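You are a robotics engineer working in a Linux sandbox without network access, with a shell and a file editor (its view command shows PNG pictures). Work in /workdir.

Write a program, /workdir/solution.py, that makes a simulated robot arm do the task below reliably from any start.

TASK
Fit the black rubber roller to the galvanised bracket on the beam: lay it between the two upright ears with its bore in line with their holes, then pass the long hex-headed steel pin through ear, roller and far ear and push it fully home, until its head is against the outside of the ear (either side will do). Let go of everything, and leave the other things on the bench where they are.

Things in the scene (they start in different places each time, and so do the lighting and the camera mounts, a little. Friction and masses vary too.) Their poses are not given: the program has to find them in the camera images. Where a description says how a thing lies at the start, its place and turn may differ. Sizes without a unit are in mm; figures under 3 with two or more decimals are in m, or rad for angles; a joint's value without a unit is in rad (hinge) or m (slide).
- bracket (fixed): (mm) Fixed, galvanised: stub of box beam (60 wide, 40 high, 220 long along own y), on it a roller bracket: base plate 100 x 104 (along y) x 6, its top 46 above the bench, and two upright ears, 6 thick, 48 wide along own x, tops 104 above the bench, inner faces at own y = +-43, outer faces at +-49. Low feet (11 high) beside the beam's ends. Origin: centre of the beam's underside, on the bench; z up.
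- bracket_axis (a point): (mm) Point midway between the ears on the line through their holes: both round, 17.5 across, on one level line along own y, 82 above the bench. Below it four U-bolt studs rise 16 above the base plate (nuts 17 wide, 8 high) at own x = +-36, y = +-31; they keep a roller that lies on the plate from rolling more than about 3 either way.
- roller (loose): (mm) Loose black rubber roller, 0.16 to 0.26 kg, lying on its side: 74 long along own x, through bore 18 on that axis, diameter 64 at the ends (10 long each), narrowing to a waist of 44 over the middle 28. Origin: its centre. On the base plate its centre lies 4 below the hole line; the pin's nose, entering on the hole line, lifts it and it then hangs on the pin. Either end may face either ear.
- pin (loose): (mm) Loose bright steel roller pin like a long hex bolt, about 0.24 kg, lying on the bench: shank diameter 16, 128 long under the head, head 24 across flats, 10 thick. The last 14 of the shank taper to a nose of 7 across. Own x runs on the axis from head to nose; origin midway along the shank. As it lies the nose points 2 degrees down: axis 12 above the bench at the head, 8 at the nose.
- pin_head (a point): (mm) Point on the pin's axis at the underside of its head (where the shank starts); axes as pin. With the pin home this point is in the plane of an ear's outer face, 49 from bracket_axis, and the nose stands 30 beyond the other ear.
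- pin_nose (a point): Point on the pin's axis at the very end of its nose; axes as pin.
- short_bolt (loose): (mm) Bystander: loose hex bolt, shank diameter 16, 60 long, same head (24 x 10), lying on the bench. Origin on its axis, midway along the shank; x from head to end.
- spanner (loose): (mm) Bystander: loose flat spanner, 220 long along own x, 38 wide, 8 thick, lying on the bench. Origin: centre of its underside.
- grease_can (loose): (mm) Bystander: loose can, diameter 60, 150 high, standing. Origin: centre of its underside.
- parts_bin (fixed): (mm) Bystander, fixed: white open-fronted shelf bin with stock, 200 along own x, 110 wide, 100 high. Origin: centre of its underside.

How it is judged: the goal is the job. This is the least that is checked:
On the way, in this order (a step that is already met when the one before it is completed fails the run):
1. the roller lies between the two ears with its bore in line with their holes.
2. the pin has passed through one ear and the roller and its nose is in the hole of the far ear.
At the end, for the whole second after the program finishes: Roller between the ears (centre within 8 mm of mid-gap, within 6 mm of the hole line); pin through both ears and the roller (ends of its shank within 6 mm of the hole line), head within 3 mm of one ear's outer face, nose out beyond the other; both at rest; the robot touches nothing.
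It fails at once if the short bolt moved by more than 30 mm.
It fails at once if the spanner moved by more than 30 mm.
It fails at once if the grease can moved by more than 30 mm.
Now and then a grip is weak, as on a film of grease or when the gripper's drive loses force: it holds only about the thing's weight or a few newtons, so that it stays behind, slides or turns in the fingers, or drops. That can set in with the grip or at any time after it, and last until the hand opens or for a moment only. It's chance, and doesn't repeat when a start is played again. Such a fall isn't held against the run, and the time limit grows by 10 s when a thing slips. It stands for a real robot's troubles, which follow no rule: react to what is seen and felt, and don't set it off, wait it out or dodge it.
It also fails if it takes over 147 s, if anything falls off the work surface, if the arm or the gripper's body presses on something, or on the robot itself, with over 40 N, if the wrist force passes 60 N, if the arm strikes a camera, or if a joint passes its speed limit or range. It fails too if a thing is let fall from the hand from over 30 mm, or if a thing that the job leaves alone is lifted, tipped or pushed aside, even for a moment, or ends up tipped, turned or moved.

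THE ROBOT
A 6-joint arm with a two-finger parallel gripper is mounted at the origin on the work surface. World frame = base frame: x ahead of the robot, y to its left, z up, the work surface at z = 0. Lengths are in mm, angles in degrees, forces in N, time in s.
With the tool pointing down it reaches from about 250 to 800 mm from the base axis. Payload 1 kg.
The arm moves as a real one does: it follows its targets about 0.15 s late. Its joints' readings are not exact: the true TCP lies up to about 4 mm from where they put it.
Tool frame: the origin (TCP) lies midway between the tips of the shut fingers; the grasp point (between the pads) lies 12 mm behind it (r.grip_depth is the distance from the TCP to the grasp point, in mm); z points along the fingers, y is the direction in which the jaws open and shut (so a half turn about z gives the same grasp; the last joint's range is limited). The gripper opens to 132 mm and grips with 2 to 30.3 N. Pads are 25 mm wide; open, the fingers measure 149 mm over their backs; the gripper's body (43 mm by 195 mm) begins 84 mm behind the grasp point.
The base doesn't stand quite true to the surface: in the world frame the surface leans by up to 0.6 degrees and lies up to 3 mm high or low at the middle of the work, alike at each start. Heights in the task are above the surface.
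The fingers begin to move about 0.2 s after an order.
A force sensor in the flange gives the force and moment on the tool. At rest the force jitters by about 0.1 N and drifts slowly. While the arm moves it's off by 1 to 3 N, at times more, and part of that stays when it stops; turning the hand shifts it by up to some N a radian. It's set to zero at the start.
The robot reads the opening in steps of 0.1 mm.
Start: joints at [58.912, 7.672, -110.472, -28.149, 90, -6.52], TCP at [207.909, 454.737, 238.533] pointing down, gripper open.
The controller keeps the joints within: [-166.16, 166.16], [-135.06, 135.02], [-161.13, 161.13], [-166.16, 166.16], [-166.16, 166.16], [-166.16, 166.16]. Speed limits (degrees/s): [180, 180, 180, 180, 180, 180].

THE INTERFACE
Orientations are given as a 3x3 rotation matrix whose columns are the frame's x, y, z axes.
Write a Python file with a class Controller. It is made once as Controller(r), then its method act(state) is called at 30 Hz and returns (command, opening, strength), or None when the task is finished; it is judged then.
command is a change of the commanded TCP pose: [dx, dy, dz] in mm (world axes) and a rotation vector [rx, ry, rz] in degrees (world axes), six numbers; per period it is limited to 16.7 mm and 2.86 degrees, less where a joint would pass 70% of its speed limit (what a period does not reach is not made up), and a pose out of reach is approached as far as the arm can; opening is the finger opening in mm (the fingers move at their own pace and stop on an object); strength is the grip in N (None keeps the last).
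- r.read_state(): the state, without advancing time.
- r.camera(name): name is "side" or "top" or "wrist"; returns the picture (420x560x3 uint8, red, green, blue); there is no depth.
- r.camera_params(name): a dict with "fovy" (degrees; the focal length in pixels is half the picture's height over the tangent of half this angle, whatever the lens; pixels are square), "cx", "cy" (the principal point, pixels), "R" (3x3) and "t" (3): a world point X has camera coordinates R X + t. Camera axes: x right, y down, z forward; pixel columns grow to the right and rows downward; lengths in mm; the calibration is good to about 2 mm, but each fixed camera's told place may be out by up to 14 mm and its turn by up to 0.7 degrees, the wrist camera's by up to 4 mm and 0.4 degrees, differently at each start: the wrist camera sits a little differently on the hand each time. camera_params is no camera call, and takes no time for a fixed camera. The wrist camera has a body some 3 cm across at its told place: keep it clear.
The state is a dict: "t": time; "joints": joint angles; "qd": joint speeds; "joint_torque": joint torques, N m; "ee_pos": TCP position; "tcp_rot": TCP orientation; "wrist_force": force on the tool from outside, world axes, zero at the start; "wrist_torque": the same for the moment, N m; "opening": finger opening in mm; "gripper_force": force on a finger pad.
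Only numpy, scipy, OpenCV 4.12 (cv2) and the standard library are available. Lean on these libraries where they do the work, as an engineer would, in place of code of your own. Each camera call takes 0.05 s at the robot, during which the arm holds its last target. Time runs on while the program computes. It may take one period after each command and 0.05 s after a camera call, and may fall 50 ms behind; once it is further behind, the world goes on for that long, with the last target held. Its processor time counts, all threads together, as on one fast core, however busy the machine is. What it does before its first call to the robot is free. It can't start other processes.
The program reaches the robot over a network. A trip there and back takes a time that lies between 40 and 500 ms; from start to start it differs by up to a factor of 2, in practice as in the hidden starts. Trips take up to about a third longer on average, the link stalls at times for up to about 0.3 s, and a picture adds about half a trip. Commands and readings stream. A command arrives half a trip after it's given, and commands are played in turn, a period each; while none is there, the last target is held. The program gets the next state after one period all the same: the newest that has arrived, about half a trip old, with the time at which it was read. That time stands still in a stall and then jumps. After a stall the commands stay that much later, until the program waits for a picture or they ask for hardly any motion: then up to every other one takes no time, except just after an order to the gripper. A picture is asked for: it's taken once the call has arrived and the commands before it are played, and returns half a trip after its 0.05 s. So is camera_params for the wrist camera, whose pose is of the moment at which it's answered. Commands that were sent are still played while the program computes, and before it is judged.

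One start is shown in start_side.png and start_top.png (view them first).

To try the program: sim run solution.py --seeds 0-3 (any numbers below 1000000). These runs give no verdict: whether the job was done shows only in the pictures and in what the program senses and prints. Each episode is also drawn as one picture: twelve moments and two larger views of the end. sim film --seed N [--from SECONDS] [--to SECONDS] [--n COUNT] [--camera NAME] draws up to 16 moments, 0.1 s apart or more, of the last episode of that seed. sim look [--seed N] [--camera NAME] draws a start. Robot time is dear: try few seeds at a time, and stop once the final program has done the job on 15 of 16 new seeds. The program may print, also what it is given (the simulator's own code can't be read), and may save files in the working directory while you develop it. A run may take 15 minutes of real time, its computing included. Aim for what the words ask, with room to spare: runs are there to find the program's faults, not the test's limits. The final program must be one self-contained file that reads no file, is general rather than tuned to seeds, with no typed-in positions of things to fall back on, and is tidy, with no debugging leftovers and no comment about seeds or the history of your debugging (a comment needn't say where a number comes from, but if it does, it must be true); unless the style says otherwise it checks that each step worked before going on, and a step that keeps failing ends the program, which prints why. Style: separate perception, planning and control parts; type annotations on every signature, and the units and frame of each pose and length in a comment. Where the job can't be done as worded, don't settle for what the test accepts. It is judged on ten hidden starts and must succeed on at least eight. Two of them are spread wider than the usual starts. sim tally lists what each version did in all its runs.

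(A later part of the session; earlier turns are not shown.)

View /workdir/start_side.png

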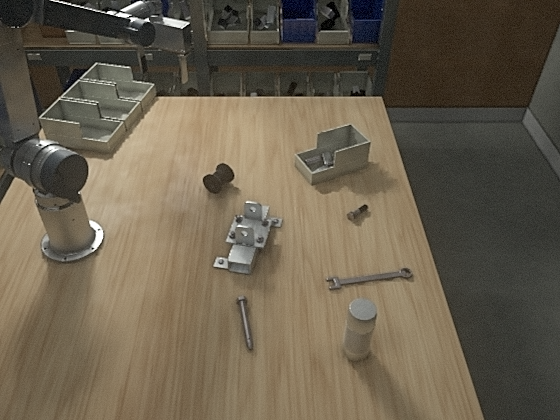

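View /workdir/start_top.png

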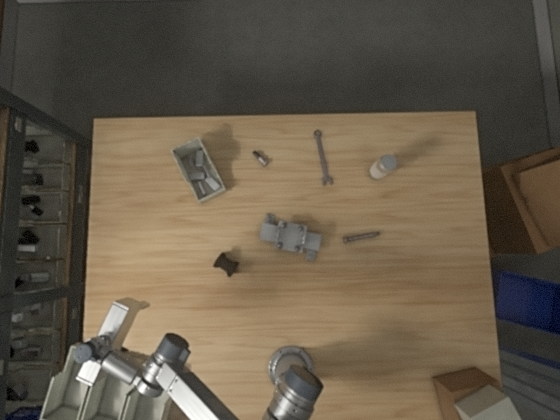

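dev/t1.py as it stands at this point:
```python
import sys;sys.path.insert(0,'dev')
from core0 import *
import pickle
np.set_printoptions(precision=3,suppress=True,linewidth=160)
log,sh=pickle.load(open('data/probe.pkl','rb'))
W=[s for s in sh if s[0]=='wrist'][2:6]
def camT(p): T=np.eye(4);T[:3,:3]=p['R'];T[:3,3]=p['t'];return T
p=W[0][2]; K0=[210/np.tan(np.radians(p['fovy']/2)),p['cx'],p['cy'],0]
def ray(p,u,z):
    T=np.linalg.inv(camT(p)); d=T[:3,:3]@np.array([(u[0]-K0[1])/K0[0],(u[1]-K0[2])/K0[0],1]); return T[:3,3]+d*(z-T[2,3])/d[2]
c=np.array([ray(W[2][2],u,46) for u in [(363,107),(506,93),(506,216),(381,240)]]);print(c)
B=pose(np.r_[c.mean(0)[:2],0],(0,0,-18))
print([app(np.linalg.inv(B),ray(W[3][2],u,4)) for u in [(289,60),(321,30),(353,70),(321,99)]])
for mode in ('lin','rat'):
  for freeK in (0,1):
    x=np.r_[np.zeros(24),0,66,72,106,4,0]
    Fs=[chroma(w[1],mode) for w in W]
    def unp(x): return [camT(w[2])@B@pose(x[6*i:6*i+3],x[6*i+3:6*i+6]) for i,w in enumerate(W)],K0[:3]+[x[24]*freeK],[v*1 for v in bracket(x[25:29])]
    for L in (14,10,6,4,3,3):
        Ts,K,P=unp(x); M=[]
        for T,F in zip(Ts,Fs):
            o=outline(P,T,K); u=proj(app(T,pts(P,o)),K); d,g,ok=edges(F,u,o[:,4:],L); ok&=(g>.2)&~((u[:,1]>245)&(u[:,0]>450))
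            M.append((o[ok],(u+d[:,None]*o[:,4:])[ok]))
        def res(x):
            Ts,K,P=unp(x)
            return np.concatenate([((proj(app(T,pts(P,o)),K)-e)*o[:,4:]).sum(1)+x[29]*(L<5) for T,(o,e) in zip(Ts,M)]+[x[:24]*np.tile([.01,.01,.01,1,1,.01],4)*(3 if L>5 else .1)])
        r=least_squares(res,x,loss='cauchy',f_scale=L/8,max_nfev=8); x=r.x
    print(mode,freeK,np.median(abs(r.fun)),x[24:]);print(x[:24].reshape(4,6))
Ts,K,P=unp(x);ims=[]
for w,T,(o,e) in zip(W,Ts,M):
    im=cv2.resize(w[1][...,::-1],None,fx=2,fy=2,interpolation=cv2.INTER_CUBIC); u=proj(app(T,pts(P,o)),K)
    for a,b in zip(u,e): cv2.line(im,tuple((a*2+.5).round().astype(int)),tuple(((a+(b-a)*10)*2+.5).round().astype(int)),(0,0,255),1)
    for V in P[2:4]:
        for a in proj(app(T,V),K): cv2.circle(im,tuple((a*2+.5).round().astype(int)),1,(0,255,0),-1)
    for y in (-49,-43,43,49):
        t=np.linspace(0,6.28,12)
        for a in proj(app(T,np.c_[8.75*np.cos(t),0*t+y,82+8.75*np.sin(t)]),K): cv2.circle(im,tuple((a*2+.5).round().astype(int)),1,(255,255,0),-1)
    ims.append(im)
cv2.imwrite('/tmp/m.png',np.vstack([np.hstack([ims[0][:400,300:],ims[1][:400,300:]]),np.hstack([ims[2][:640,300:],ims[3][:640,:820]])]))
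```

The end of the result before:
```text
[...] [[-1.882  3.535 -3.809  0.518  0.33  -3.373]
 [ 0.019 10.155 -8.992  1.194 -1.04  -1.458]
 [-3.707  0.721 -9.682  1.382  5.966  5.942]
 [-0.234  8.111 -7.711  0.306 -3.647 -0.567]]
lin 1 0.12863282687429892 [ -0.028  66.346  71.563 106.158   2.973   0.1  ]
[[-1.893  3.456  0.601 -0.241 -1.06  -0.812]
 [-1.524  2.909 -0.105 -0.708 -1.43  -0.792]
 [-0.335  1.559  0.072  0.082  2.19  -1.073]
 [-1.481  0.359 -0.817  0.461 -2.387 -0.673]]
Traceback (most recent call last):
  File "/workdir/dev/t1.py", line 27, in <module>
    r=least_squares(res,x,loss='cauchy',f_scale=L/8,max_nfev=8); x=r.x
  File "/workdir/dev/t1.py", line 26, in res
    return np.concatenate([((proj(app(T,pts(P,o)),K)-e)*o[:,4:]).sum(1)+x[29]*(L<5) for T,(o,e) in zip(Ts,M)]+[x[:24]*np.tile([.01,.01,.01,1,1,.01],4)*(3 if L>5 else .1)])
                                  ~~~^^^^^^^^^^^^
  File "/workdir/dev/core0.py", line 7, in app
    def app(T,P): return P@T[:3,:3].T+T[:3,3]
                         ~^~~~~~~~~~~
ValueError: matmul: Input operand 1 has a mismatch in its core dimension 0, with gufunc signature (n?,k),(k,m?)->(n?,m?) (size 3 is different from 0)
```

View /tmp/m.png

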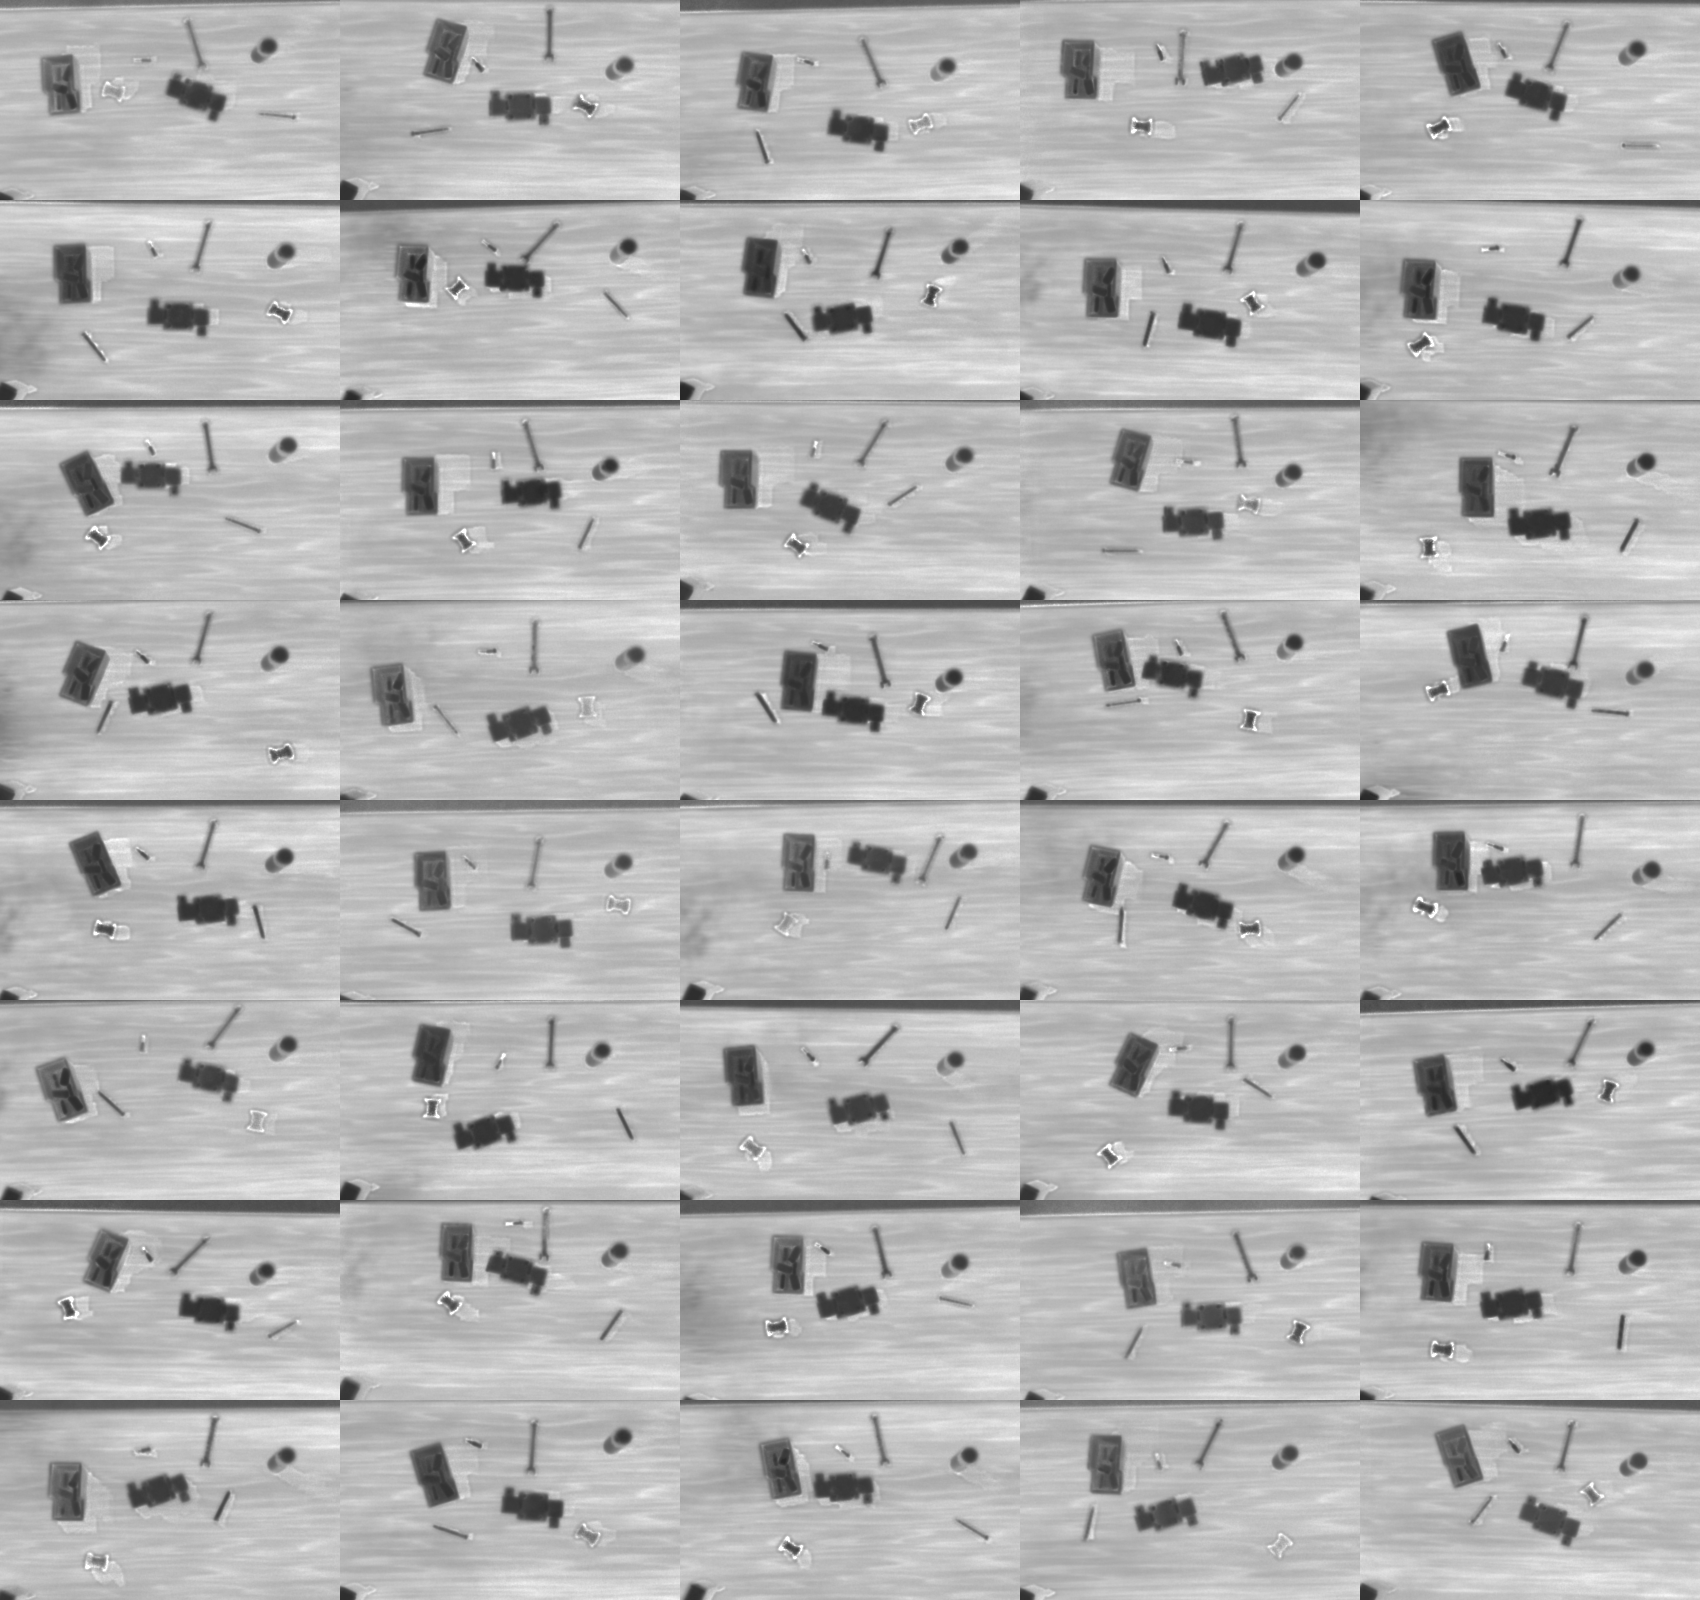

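```bash
cd /workdir; sed -i 's/,0,66,72,106,4,0\]/,0,66,72,106,4,0];x[:24]=np.tile([-1.5,2,0,0,0,-1],4)/; s/+\[x\[:24\]\*np.tile/+[(x[24:]-[0,66,72,106,4,0])*[1,.2,.2,.2,.2,.2]]+[x[:24]*np.tile/; s/for L in (14,10,6,4,3,3)/for L in (10,6,4,3,3)/' dev/t1.py; python3 dev/t1.py
```

View /tmp/m.png

```text
[[ 634.853  -28.363   46.   ]
 [ 725.635  -69.862   46.   ]
 [ 692.939 -155.194   46.   ]
 [ 601.87  -125.152   46.   ]]
[array([-34.686, -63.431,   4.   ]), array([-34.924, -96.254,   4.   ]), array([-74.204, -96.153,   4.   ]), array([-74.162, -62.937,   4.   ])]
lin 0 0.17289709220633045 [  0.     70.447  70.138 105.482   5.47   -0.599]
[[-3.35   3.355  0.933 -0.253 -0.107 -0.994]
 [-2.716  2.832 -0.802 -0.468 -0.646 -0.908]
 [-0.209  0.994 -1.717 -0.332  1.614 -1.133]
 [-3.754  7.274 -0.098  0.239  0.023 -0.753]]
lin 1 0.15382810000283578 [ -0.019  70.592  70.306 105.339   5.395  -0.343]
[[-2.719  3.438  1.61  -0.348 -0.414 -0.948]
 [-2.06   2.928  0.238 -0.532 -1.12  -0.799]
 [-0.017  1.549  0.034  0.104  1.343 -0.987]
 [-3.123  7.059  0.895  0.043 -0.465 -0.81 ]]
rat 0 0.1865938266982474 [  0.     70.864  70.124 105.753   3.899  -0.326]
[[-3.159  3.324  1.191 -0.121 -0.273 -0.961]
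 [-2.785  2.742 -0.838 -0.645 -0.456 -0.924]
 [ 0.308  0.789 -1.981 -0.697  1.184 -1.13 ]
 [-3.694  7.322 -0.427  0.055  0.039 -0.662]]
rat 1 0.1713292597658758 [ -0.034  71.97   70.729 105.96    2.892   0.196]
[[-1.741  3.532  2.12  -0.221 -1.226 -0.759]
 [-1.6    2.914  0.981 -0.642 -1.302 -0.735]
 [ 0.353  1.726  0.988  0.111  1.128 -1.033]
 [-1.923  7.13   0.739 -0.27  -1.636 -0.691]]
```

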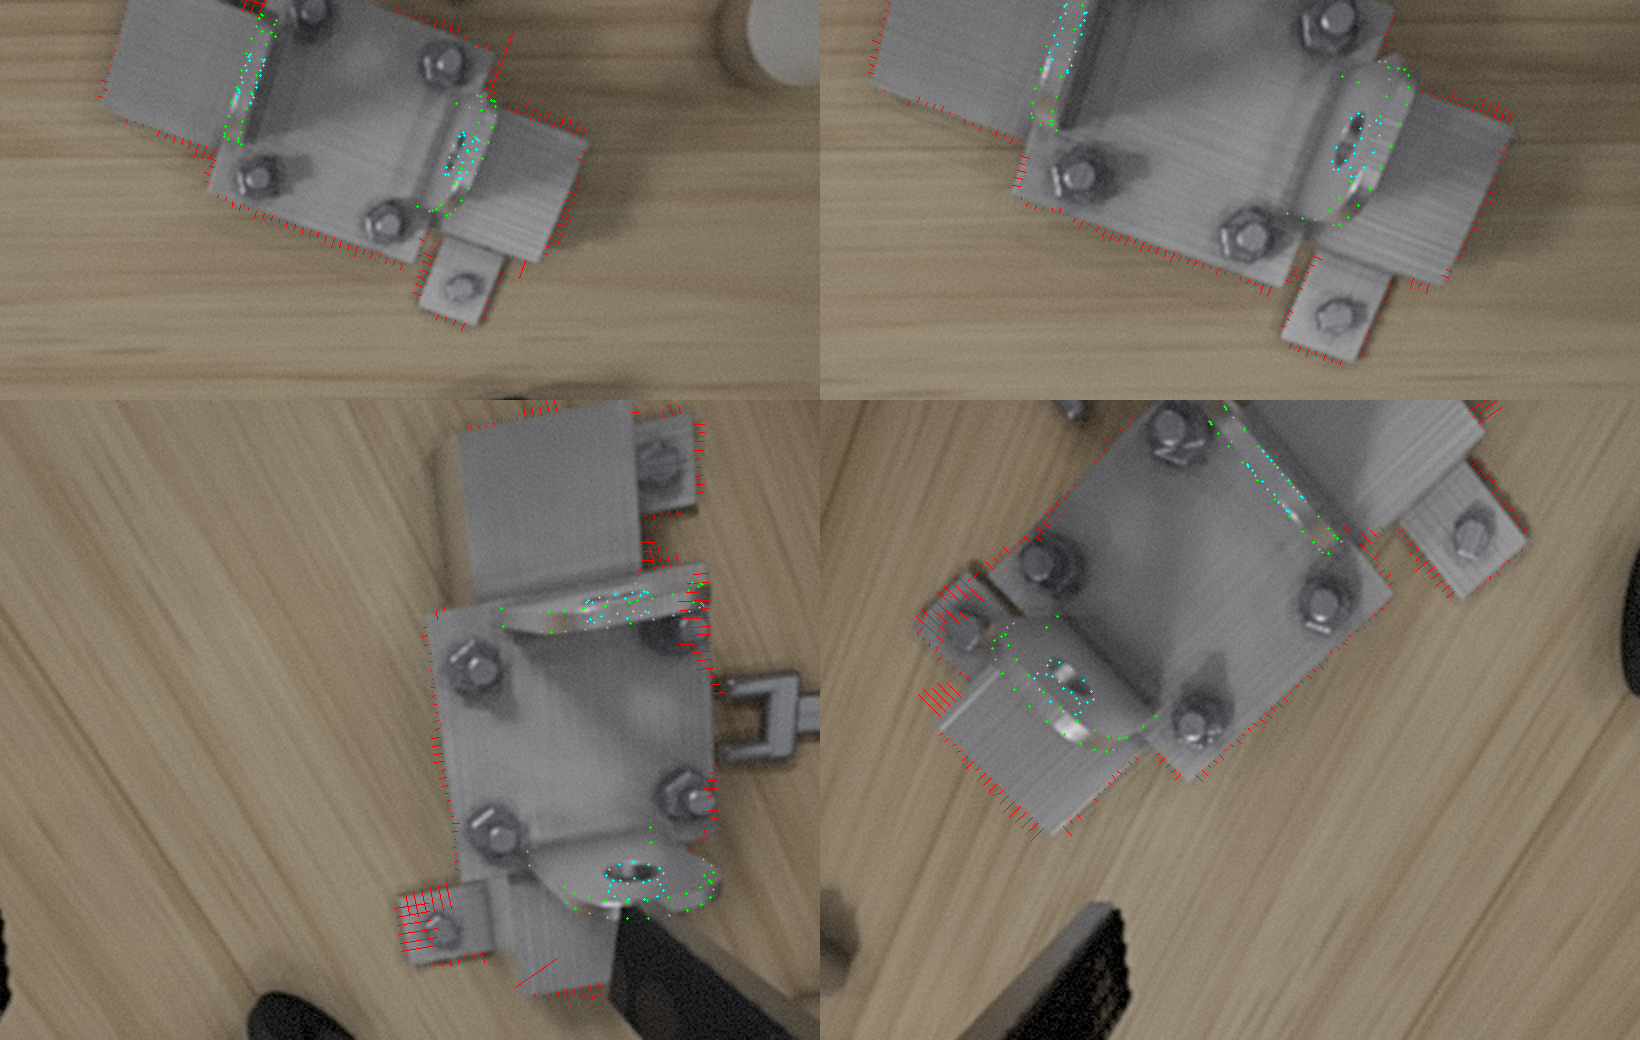

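```bash
cd /workdir; for s in 1 2 3; do f=$(sim look --seed $s --camera wrist | awk '{print $2}'); mv $f data/look/wrist_$s.png; done; python3 -c "
import cv2,numpy as np,pickle
log,sh=pickle.load(open('data/probe.pkl','rb'))
ims=[s[1][...,::-1] for s in sh if s[0]=='wrist']
z=lambda a,k:cv2.resize((255*(a/255.)**.6).astype(np.uint8),None,fx=k,fy=k,interpolation=cv2.INTER_CUBIC)
m=np.mean(ims[1:7],0)
L=[cv2.imread(f'data/look/wrist_{s}.png') for s in (1,2,3)]
A=np.hstack([z(m[230:420,40:180],4),z(m[230:420,430:560],4),z(ims[7][230:420,250:385],4)])
B=np.hstack([z(np.hstack([l[230:420,40:180],l[230:420,430:560]]),2) for l in L])
cv2.imwrite('/tmp/m.png',np.vstack([A,B]))
"
```

View /tmp/m.png

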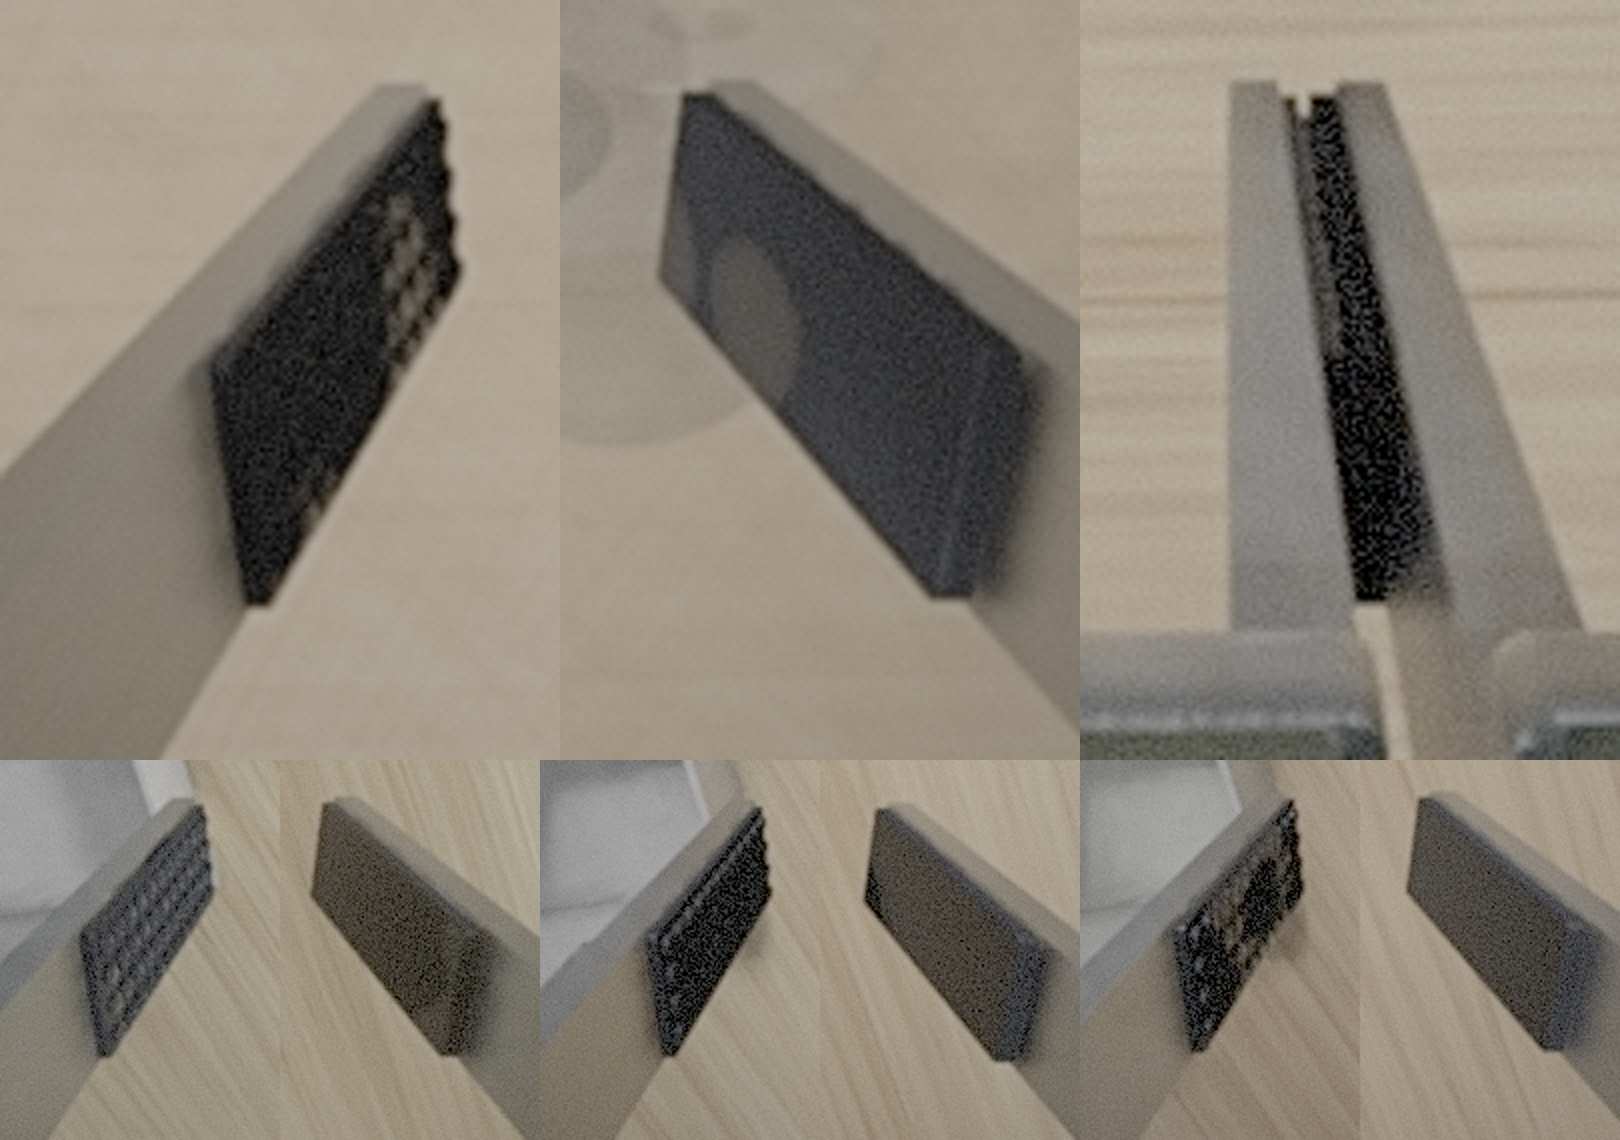

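```bash
cd /workdir; mkdir -p src; cat > src/a_geometry.py <<'E'
"""Fit the rubber roller between the bracket's ears and push the pin home through it.

The file has four parts: geometry and models, perception, planning, control.

Conventions, unless a comment says otherwise: lengths in mm, angles in degrees,
forces in N, times in s.  A pose is a 4x4 matrix that takes a thing's own frame
to the world (robot base) frame; "hand" is the pose of the tool frame, and a
"grip" is the pose of a thing in the tool frame.
"""
from __future__ import annotations

import itertools
from dataclasses import dataclass, replace
from functools import cached_property
from typing import Any, Callable, Generator, Iterable, Sequence

import cv2
import numpy as np
from numpy.linalg import inv, norm
from scipy.optimize import least_squares
from scipy.spatial.transform import Rotation

cv2.setNumThreads(1)

Array = np.ndarray
Pose = np.ndarray


class StepFailed(Exception):
    """A step did not have the effect it should; the message says why."""


# =============================================================================
# Geometry and models
# =============================================================================

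def pose(shift: Sequence[float] = (0, 0, 0), turn: Sequence[float] = (0, 0, 0)) -> Pose:
    """Pose from a translation (mm) and a rotation vector (degrees)."""
    result = np.eye(4)
    result[:3, :3] = cv2.Rodrigues(np.radians(np.asarray(turn, float)))[0]
    result[:3, 3] = shift
    return result


def moved(frame: Pose, shift: Sequence[float]) -> Pose:
    """`frame` translated by `shift` (mm, axes of the frame it is given in)."""
    return pose(shift) @ frame


def apply(frame: Pose, points: Array) -> Array:
    """Points (mm) of `frame`, expressed in the frame that `frame` is given in."""
    return np.asarray(points, float) @ frame[:3, :3].T + frame[:3, 3]


def heading(frame: Pose) -> float:
    """Azimuth of the frame's x axis (degrees)."""
    return float(np.degrees(np.arctan2(frame[1, 0], frame[0, 0])))


def slope(frame: Pose) -> float:
    """Angle by which the frame's x axis points below its parent's xy plane (degrees)."""
    return float(-np.degrees(np.arcsin(np.clip(frame[2, 0], -1, 1))))


def lying(position: Sequence[float], yaw: float, pitch: float = 0.0) -> Pose:
    """Pose with a level y axis; x has azimuth `yaw` and points down by `pitch`."""
    return pose(position, (0, 0, yaw)) @ pose(turn=(0, pitch, 0))


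def box(x: Sequence[float], y: Sequence[float], z: Sequence[float]) -> Array:
    """Corners (mm) of the box that spans the three intervals."""
    return np.array(list(itertools.product(x, y, z)), float)


def turned(*rings: tuple[float, float], sides: int = 32) -> Array:
    """Vertices (mm) of a convex solid about the x axis; each ring is (x, radius)."""
    angles = np.arange(sides) * 2 * np.pi / sides
    return np.vstack([np.c_[np.full(sides, x), r * np.cos(angles), r * np.sin(angles)]
                      for x, r in rings])


def ear(side: int) -> Array:
    """Vertices (mm, bracket frame) of the round-topped ear at own y > 0 or < 0."""
    arc = np.linspace(0, np.pi, 13)
    profile = [(24, 46), (-24, 46), *zip(24 * np.cos(arc), 80 + 24 * np.sin(arc))]
    return np.array([(x, side * y, z) for x, z in profile for y in (43, 49)])


@dataclass(frozen=True, eq=False)
class Shape:
    """A thing as a union of convex parts."""
    name: str
    parts: tuple[Array, ...]   # vertices, mm, own frame
    rest_height: float = 0.0   # own origin above the bench as it lies, mm
    rest_pitch: float = 0.0    # own x below the horizontal as it lies, degrees
    period: int = 180          # turn about the vertical after which it looks alike
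    black: bool = False        # told from the bench by darkness instead of greyness


# Bracket frame, mm.
HOLE_HEIGHT = 82.0
EAR_OUTER = 49.0
ROLLER_SEAT_HEIGHT = 78.0
# Pin frame, mm: x of the nose, and of the head's underside and top.
PIN_NOSE, PIN_NECK, PIN_TOP = 64.0, -64.0, -74.0
SHANK, WAIST = 16.0, 44.0  # diameters at which the pin and the roller are held, mm

BRACKET = Shape("bracket", (
    box((-30, 30), (-110, 110), (0, 40)), box((-50, 50), (-52, 52), (40, 46)), ear(1), ear(-1),
    box((30, 70), (70, 106), (0, 4)), box((-70, -30), (-106, -70), (0, 4))))
ROLLER = Shape("roller", (
    turned((-37, 32), (-27, 32), (-14, 22)), turned((-14, 22), (14, 22)),
    turned((14, 22), (27, 32), (37, 32))), rest_height=32.0, black=True)
PIN = Shape("pin", (
    turned((PIN_TOP, 13.86), (PIN_NECK, 13.86), sides=6),
    turned((PIN_NECK, 8), (PIN_NOSE - 14, 8), (PIN_NOSE, 3.5))),
    rest_height=10.0, rest_pitch=1.8, period=360)
BIN = Shape("parts bin", (box((-100, 100), (-55, 55), (0, 55)),
                          box((-10, 100), (-55, 55), (55, 100))), period=360)
CAN = Shape("grease can", (turned((0, 30), (150, 30), sides=16)[:, [1, 2, 0]],), period=1)
SPANNER = Shape("spanner", (box((-110, 110), (-8, 8), (0, 8)),))
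BOLT = Shape("short bolt", (box((-35, 35), (-9, 9), (0, 18)),))

# The hand, mm, tool frame.
FINGER_HALF_WIDTH = 13.0
FULL_OPENING = 132.0


def pads(opening: float) -> tuple[Array, ...]:
    """Vertices (mm, tool frame) of the two rubber pads."""
    return tuple(box((-12.5, 12.5), (s * opening / 2, s * (opening / 2 + 3)), (-45, 0))
                 for s in (-1, 1))


def fingers(opening: float) -> tuple[Array, ...]:
    """Vertices (mm, tool frame) of the two tapered fingers and of their carriages."""
    half, width = opening / 2, (-FINGER_HALF_WIDTH, FINGER_HALF_WIDTH)
    parts = []
    for s in (-1, 1):
        parts.append(np.vstack([box(width, (s * half, s * (half + 8.5)), (0,)),
                                box(width, (s * half, s * (half + 15)), (-90,))]))
        parts.append(box((-16, 16), (s * half, s * (half + 30)), (-100, -90)))
    return tuple(parts)


E
cat > src/b_perception.py <<'E'
# =============================================================================
# Perception
# =============================================================================

@dataclass(frozen=True, eq=False)
class Camera:
    """Pinhole camera with one radial distortion term."""
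    mount: Pose      # camera in the tool frame (wrist) or the world frame (fixed), mm
    focal: float     # pixels
    centre: Array    # principal point, pixels
    radial: float = 0.0

    @staticmethod
    def from_params(params: dict[str, Any], rows: int, carrier: Pose) -> Camera:
        """Camera from the robot's calibration; `carrier` is the pose it is mounted on."""
        from_world = pose(params["t"])
        from_world[:3, :3] = params["R"]
        focal = rows / 2 / np.tan(np.radians(params["fovy"] / 2))
        return Camera(inv(from_world @ carrier), focal, np.array([params["cx"], params["cy"]]))

    def project(self, points: Array) -> Array:
        """Pixels of points given in the camera frame (mm)."""
        flat = points[:, :2] / np.maximum(points[:, 2:], 1.0)
        radius2 = np.minimum((flat ** 2).sum(1, keepdims=True), 2.0)
        return flat * (1 + self.radial * radius2) * self.focal + self.centre


@dataclass(eq=False)
class View:
    """A picture, with the maps in which things stand out from the wooden bench."""
    image: Array
    carrier: Pose                  # the hand for the wrist camera, identity for a fixed one
    opening: float | None = None   # finger opening, mm; None for a fixed camera

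    @cached_property
    def rgb(self) -> Array:
        return self.image.astype(np.float32)

    @cached_property
    def warmth(self) -> Array:
        """Red less blue: high on wood, near zero on steel and rubber."""
        return cv2.GaussianBlur(self.rgb[..., 0] - self.rgb[..., 2], (0, 0), 0.6)

    @cached_property
    def tint(self) -> Array:
        """Warmth relative to brightness: 1 on wood, lit or shaded, and 0 on grey."""
        tint = self.warmth / cv2.GaussianBlur(self.rgb[..., 0] + self.rgb[..., 2] + 8, (0, 0), 1.5)
        wood = np.percentile(tint[::4, ::4], 70)
        return np.clip(tint / max(float(wood), 0.1), -0.2, 1.1)

    @cached_property
    def light(self) -> Array:
        """Logarithm of the brightness."""
        return np.log(cv2.GaussianBlur(self.rgb.mean(2), (0, 0), 0.8) + 15)

    def evidence(self, shape: Shape) -> Array:
        """Per pixel, how much it looks like `shape` (1) rather than like the bench (0)."""
        if shape.black:
            return np.clip((np.percentile(self.light[::4, ::4], 70) - self.light - 0.3) / 0.6, 0, 1)
        if self.opening is None and shape in (PIN, SPANNER, BOLT):
            # From afar thin things are too few pixels wide to lose the wood's tint.
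            small = np.clip(self.warmth[::3, ::3] * 2, 0, 255).astype(np.uint8)
            wood = cv2.resize(cv2.medianBlur(small, 21), self.warmth.shape[::-1]) / np.float32(2)
            return np.clip(1.3 - 0.8 * self.warmth / np.maximum(wood, 10) - 0.5 * self.tint, 0, 1)
        return np.clip(1 - self.tint, 0, 1)

    def pixels(self, camera: Camera, points: Array) -> Array:
        """Pixels of world points (mm)."""
        return camera.project(apply(inv(self.carrier @ camera.mount), points))

    def cover(self, camera: Camera, parts: Iterable[Array], frame: Pose, margin: int) -> Array:
        """Mask of the pixels within `margin` pixels of the parts at world pose `frame`."""
        mask = np.zeros(self.image.shape[:2], np.uint8)
        for part in parts:
            hull = cv2.convexHull(self.pixels(camera, apply(frame, part)).round().astype(np.int32))
            cv2.fillConvexPoly(mask, hull, 1)
        return cv2.dilate(mask, np.ones((2 * margin + 1,) * 2, np.uint8)) > 0

    def hidden(self, camera: Camera) -> Array:
        """Mask of the pixels on or beside the fingers."""
        parts = () if self.opening is None else fingers(self.opening)
        return self.cover(camera, parts, self.carrier, 6)


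def search(view: View, camera: Camera, evidence: Array, shape: Shape, around: Pose,
           reach: Sequence[float], turns: Iterable[float], cell: float) -> tuple[Pose, float]:
    """World pose at which the shape's silhouette best matches `evidence`, and its score.

    The shape is moved from `around` by up to `reach` (mm, world x and y) in steps
    of `cell` (mm), and turned about the vertical by each of `turns`.
    """
    vertices = np.vstack(shape.parts)
    level = around[2, 3] + vertices[:, 2].mean()
    eye = (view.carrier @ camera.mount)[:3, 3]

    def on_level(points: Array) -> Array:
        rays = points - eye
        return (eye + rays * (level - eye[2]) / rays[:, 2:])[:, :2]

    rim = max(2, round(10 / cell))
    origin = around[:2, 3]
    half = int((norm(on_level(apply(around, vertices)) - origin, axis=1).max() + 10) / cell) + rim
    steps = (np.asarray(reach) / cell).astype(int)
    x, y = np.meshgrid(*(c + cell * np.arange(-n - half, n + half + 1) for c, n in zip(origin, steps)))
    grid = view.pixels(camera, np.c_[x.ravel(), y.ravel(), np.full(x.size, level)])
    plan = cv2.remap(evidence, grid.reshape(*x.shape, 2).astype(np.float32), None, cv2.INTER_LINEAR)

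    best, best_score = around, -np.inf
    for turn in turns:
        trial = pose(turn=(0, 0, turn)) @ around
        trial[:3, 3] = around[:3, 3]
        fine = np.zeros((4 * (2 * half + 1),) * 2, np.float32)
        for part in shape.parts:
            corners = ((on_level(apply(trial, part)) - origin) / cell + half) * 4 + 1.5
            cv2.fillConvexPoly(fine, cv2.convexHull(corners.round().astype(np.int32)), 1.0)
        inside = cv2.resize(fine, None, fx=0.25, fy=0.25, interpolation=cv2.INTER_AREA)
        ring = cv2.dilate(inside, cv2.getStructuringElement(cv2.MORPH_ELLIPSE, (2 * rim + 1,) * 2)) - inside
        scores = cv2.matchTemplate(plan, inside / inside.sum() - ring / ring.sum(), cv2.TM_CCORR)
        _, score, _, at = cv2.minMaxLoc(scores)
        if score > best_score:
            best, best_score = moved(trial, [*((at - steps) * cell), 0]), score
    return best, best_score


# The part of the bench that is searched: centre and half sizes, mm, world x and y.
SEARCH_CENTRE, SEARCH_REACH = (540.0, 0.0), (360.0, 600.0)


def survey(view: View, camera: Camera, shapes: Iterable[Shape],
           known: dict[Shape, Pose]) -> dict[Shape, tuple[Pose, float]]:
    """Rough world pose and match score of each shape in an overhead view.

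    Each thing that is `known` or has been found is blanked out before the next is
    looked for, so `shapes` should run from the most to the least distinctive.
    """
    taken = np.zeros(view.image.shape[:2], bool)
    for shape, frame in known.items():
        taken |= view.cover(camera, shape.parts, frame, 2)
    found = {}
    for shape in shapes:
        evidence = view.evidence(shape) * (True if shape.black else ~taken)
        start = lying((*SEARCH_CENTRE, shape.rest_height), 0, shape.rest_pitch)
        step = 6 if shape in (PIN, SPANNER) else 12
        rough, _ = search(view, camera, evidence, shape, start, SEARCH_REACH,
                          range(0, min(shape.period, 180), step), 5.0)
        turns = [flip + turn for flip in range(0, shape.period, 180) for turn in range(-10, 11, 2)]
        found[shape] = search(view, camera, evidence, shape, rough, (25, 25), turns, 2.5)
        taken |= view.cover(camera, shape.parts, found[shape][0], 2)
    return found


def outline(camera: Camera, parts: Sequence[Array], in_camera: Pose) -> tuple[Array, Array]:
    """Points (mm, own frame) spaced along the silhouette, and its outward pixel normals."""
    spacing, corner_gap = 4.0, 3.0  # pixels
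    hulls = []
    for part in parts:
        pixels = camera.project(apply(in_camera, part))
        order = cv2.convexHull(pixels.astype(np.float32), returnPoints=False)[:, 0]
        sides = np.roll(pixels[order], -1, 0) - pixels[order]
        lengths = np.maximum(norm(sides, axis=1), 1e-6)
        hulls.append((part[order], pixels[order], lengths, sides[:, ::-1] * (1, -1) / lengths[:, None]))
    points, normals = [], []
    for index, (vertices, _, lengths, outward) in enumerate(hulls):
        ends = np.r_[0, np.cumsum(lengths)]
        along = np.arange(spacing / 2, ends[-1], spacing)
        side, before, after = (np.searchsorted(ends, (along + gap) % ends[-1], "right") - 1
                               for gap in (0, -corner_gap, corner_gap))
        share = ((along - ends[side]) / lengths[side])[:, None]
        samples = vertices[side] * (1 - share) + np.roll(vertices, -1, 0)[side] * share
        keep = (outward[before] * outward[after]).sum(1) > 0.8
        outside = camera.project(apply(in_camera, samples)) + 3 * outward[side]
        for other, (_, corners, _, facing) in enumerate(hulls):
            if other != index:
                keep &= (outside @ facing.T - (corners * facing).sum(1)).max(1) > 2
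        points.append(samples[keep])
        normals.append(outward[side][keep])
    return np.vstack(points), np.vstack(normals)


@dataclass
class Edges:
    """Model points matched with edges in one picture."""
    points: Array    # mm, the thing's own frame
    normals: Array   # outward, pixels
    seen: Array      # where the edge was found, pixels
    expected: int    # number of model points that were in view

    def errors(self, camera: Camera, in_camera: Pose) -> Array:
        """How far each model point lies outside its edge, pixels."""
        return ((camera.project(apply(in_camera, self.points)) - self.seen) * self.normals).sum(1)


def match_edges(field: Array, hidden: Array, camera: Camera, in_camera: Pose,
                points: Array, normals: Array, reach: float) -> Edges:
    """Find where `field` rises outwards within `reach` pixels of each outline point."""
    pixels = camera.project(apply(in_camera, points))
    visible = ((pixels > 4) & (pixels < np.array(field.shape[::-1]) - 5)).all(1)
    visible[visible] = ~hidden[tuple(pixels[visible].round().astype(int).T[::-1])]
    points, normals, pixels = points[visible], normals[visible], pixels[visible]
    if not len(points):
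        return Edges(points, normals, pixels, 0)
    offsets = np.arange(-reach - 1.5, reach + 1.6, 0.5)
    rays = (pixels[:, None] + normals[:, None] * offsets[:, None]).astype(np.float32)
    profile = cv2.remap(field, rays, None, cv2.INTER_LINEAR, borderMode=cv2.BORDER_REPLICATE)
    rise, offsets = cv2.GaussianBlur(profile[:, 4:] - profile[:, :-4], (5, 1), 1), offsets[2:-2]
    peak = (rise * (1 - 0.4 * (offsets / reach) ** 2))[:, 1:-1].argmax(1) + 1
    left, top, right = (rise[np.arange(len(peak)), peak + k] for k in (-1, 0, 1))
    shift = 0.25 * (left - right) / np.minimum(left - 2 * top + right, -1e-6)
    good = (top > 0.13) & (np.abs(shift) < 1.0)
    seen = pixels + normals * (offsets[peak] + shift)[:, None]
    return Edges(points[good], normals[good], seen[good], len(points))


def silhouette_edges(view: View, camera: Camera, shape: Shape, frame: Pose, reach: float) -> Edges:
    """Edges near the silhouette of `shape` at world pose `frame`."""
    in_camera = inv(view.carrier @ camera.mount) @ frame
    return match_edges(view.light if shape.black else view.tint, view.hidden(camera), camera,
                       in_camera, *outline(camera, shape.parts, in_camera), reach)


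def pad_edges(view: View, camera: Camera, reach: float) -> Edges:
    """Edges near those sides of the pads that are seen against the bench."""
    points, normals = outline(camera, pads(view.opening), inv(camera.mount))
    free = (points[:, 0] < -12.4) | (points[:, 2] > -0.1)
    return match_edges(view.light, np.zeros(view.light.shape, bool), camera, inv(camera.mount),
                       points[free], normals[free], reach)


@dataclass
class Fit:
    """Result of fitting a shape to pictures."""
    frame: Pose      # world pose of the thing, mm
    camera: Camera
    support: float   # share of the silhouette in view that lies on an edge


# How far the wrist camera may be from its told calibration: mm, degrees, radial term.
CAMERA_SPREAD = np.array([2.5, 2.5, 2.5, 0.25, 0.25, 0.25, 0.05])


def fit(views: Sequence[View], camera: Camera, shape: Shape, start: Pose, spread: Sequence[float],
        reaches: Sequence[float] = (8, 5, 3), calibrate: bool = False) -> Fit:
    """Refine a world pose until the shape's silhouette lies on the edges in all views.

    `spread` is how far the pose may be from `start` (mm and degrees, own axes).
    With `calibrate` the wrist camera's mount and lens are refined too, from the
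    same edges and from those of the finger pads.
    """
    # Unknowns, each in units of its spread: pose, edge bias (pixels), a small
    # picture shift per view (pixels) for the arm's own errors, and the camera.
    scale = np.r_[spread, 0.5, np.full(2 * len(views), 0.3), CAMERA_SPREAD if calibrate else []]
    from_world = [inv(view.carrier) for view in views]

    def unpack(x: Array) -> tuple[Pose, Camera]:
        v = x * scale
        lens = camera if not calibrate else replace(
            camera, mount=camera.mount @ pose(v[-7:-4], v[-4:-1]), radial=camera.radial + v[-1])
        return start @ pose(v[:3], v[3:6]), lens

    def errors(x: Array) -> Array:
        frame, lens = unpack(x)
        v, from_tool = x * scale, inv(lens.mount)
        return np.concatenate([
            e.errors(lens, from_tool @ to_tool @ frame) + v[6] + e.normals @ v[7 + 2 * i:9 + 2 * i]
            for i, (e, to_tool) in enumerate(zip(edges, from_world))])

    def residuals(x: Array) -> Array:
        lens = unpack(x)[1]
        pixels = np.concatenate([errors(x), *(e.errors(lens, inv(lens.mount)) for e in on_pads)])
        # Cauchy loss on the edges only, so that the priors keep their full pull.
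        return np.r_[soft * np.sign(pixels) * np.sqrt(np.log1p((pixels / soft) ** 2)), x]

    x = np.zeros(len(scale))
    for reach in reaches:
        frame, lens = unpack(x)
        soft = reach / 4
        edges = [silhouette_edges(view, lens, shape, frame, reach) for view in views]
        on_pads = [pad_edges(view, lens, reach) for view in views if calibrate]
        x = least_squares(residuals, x, max_nfev=5).x
    support = (np.abs(errors(x)) < 1.5).sum() / max(sum(e.expected for e in edges), 30)
    return Fit(*unpack(x), float(support))


E
cat src/[a-b]*.py > dev/per.py; cat > dev/t2.py <<'E'
import sys;sys.path.insert(0,'dev')
from per import *
import pickle,glob,time
log,sh=pickle.load(open('data/probe.pkl','rb'))
cam=Camera.from_params(sh[0][2],420,np.eye(4))
ims=[];out=[];S=[]
for f in sorted(glob.glob('data/look/top_*.png')):
    im=cv2.imread(f); v=View(im[...,::-1].copy(),np.eye(4)); t=time.process_time()
    r=survey(v,cam,(BRACKET,BIN,ROLLER,CAN,SPANNER,PIN,BOLT),{}); dt=time.process_time()-t
    S.append([s for _,s in r.values()]); out.append({k.name:p for k,(p,s) in r.items()})
    for (k,(p,s)),c in zip(r.items(),[(0,0,255),(0,255,0),(255,0,255),(255,255,0),(0,255,255),(255,0,0),(255,255,255)]):
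        for P in k.parts: cv2.polylines(im,[cv2.convexHull(v.pixels(cam,apply(p,P)).round().astype(np.int32))],True,c,1)
    ims.append(im[110:310,110:450])
print(dt,np.min(S,0).round(2),np.median(S,0).round(2))
pickle.dump(out,open('data/layouts.pkl','wb'))
for k in out[0]: a=np.array([o[k][:2,3] for o in out]); print(k,a.min(0),a.max(0))
cv2.imwrite('/tmp/m.png',np.vstack([np.hstack(ims[i:i+5]) for i in range(0,40,5)]))
cv2.imwrite('/tmp/m2.png',np.vstack([np.hstack(ims[i:i+5]) for i in range(40,80,5)]))
E
python3 dev/t2.py
```

View /tmp/m.png

```text
0.2889791319999979 [0.42 0.39 0.32 0.26 0.27 0.29 0.27] [0.55 0.51 0.72 0.43 0.35 0.37 0.36]
bracket [ 420.  -147.5] [732.5 132.5]
parts bin [585.  192.5] [760.  467.5]
roller [ 342.5 -435. ] [627.5 440. ]
grease can [ 200. -425.] [787.5 582.5]
spanner [ 717.5 -302.5] [870.  40.]
pin [ 360.  -432.5] [622.5 405. ]
short bolt [ 177.5 -412.5] [860. 610.]
```

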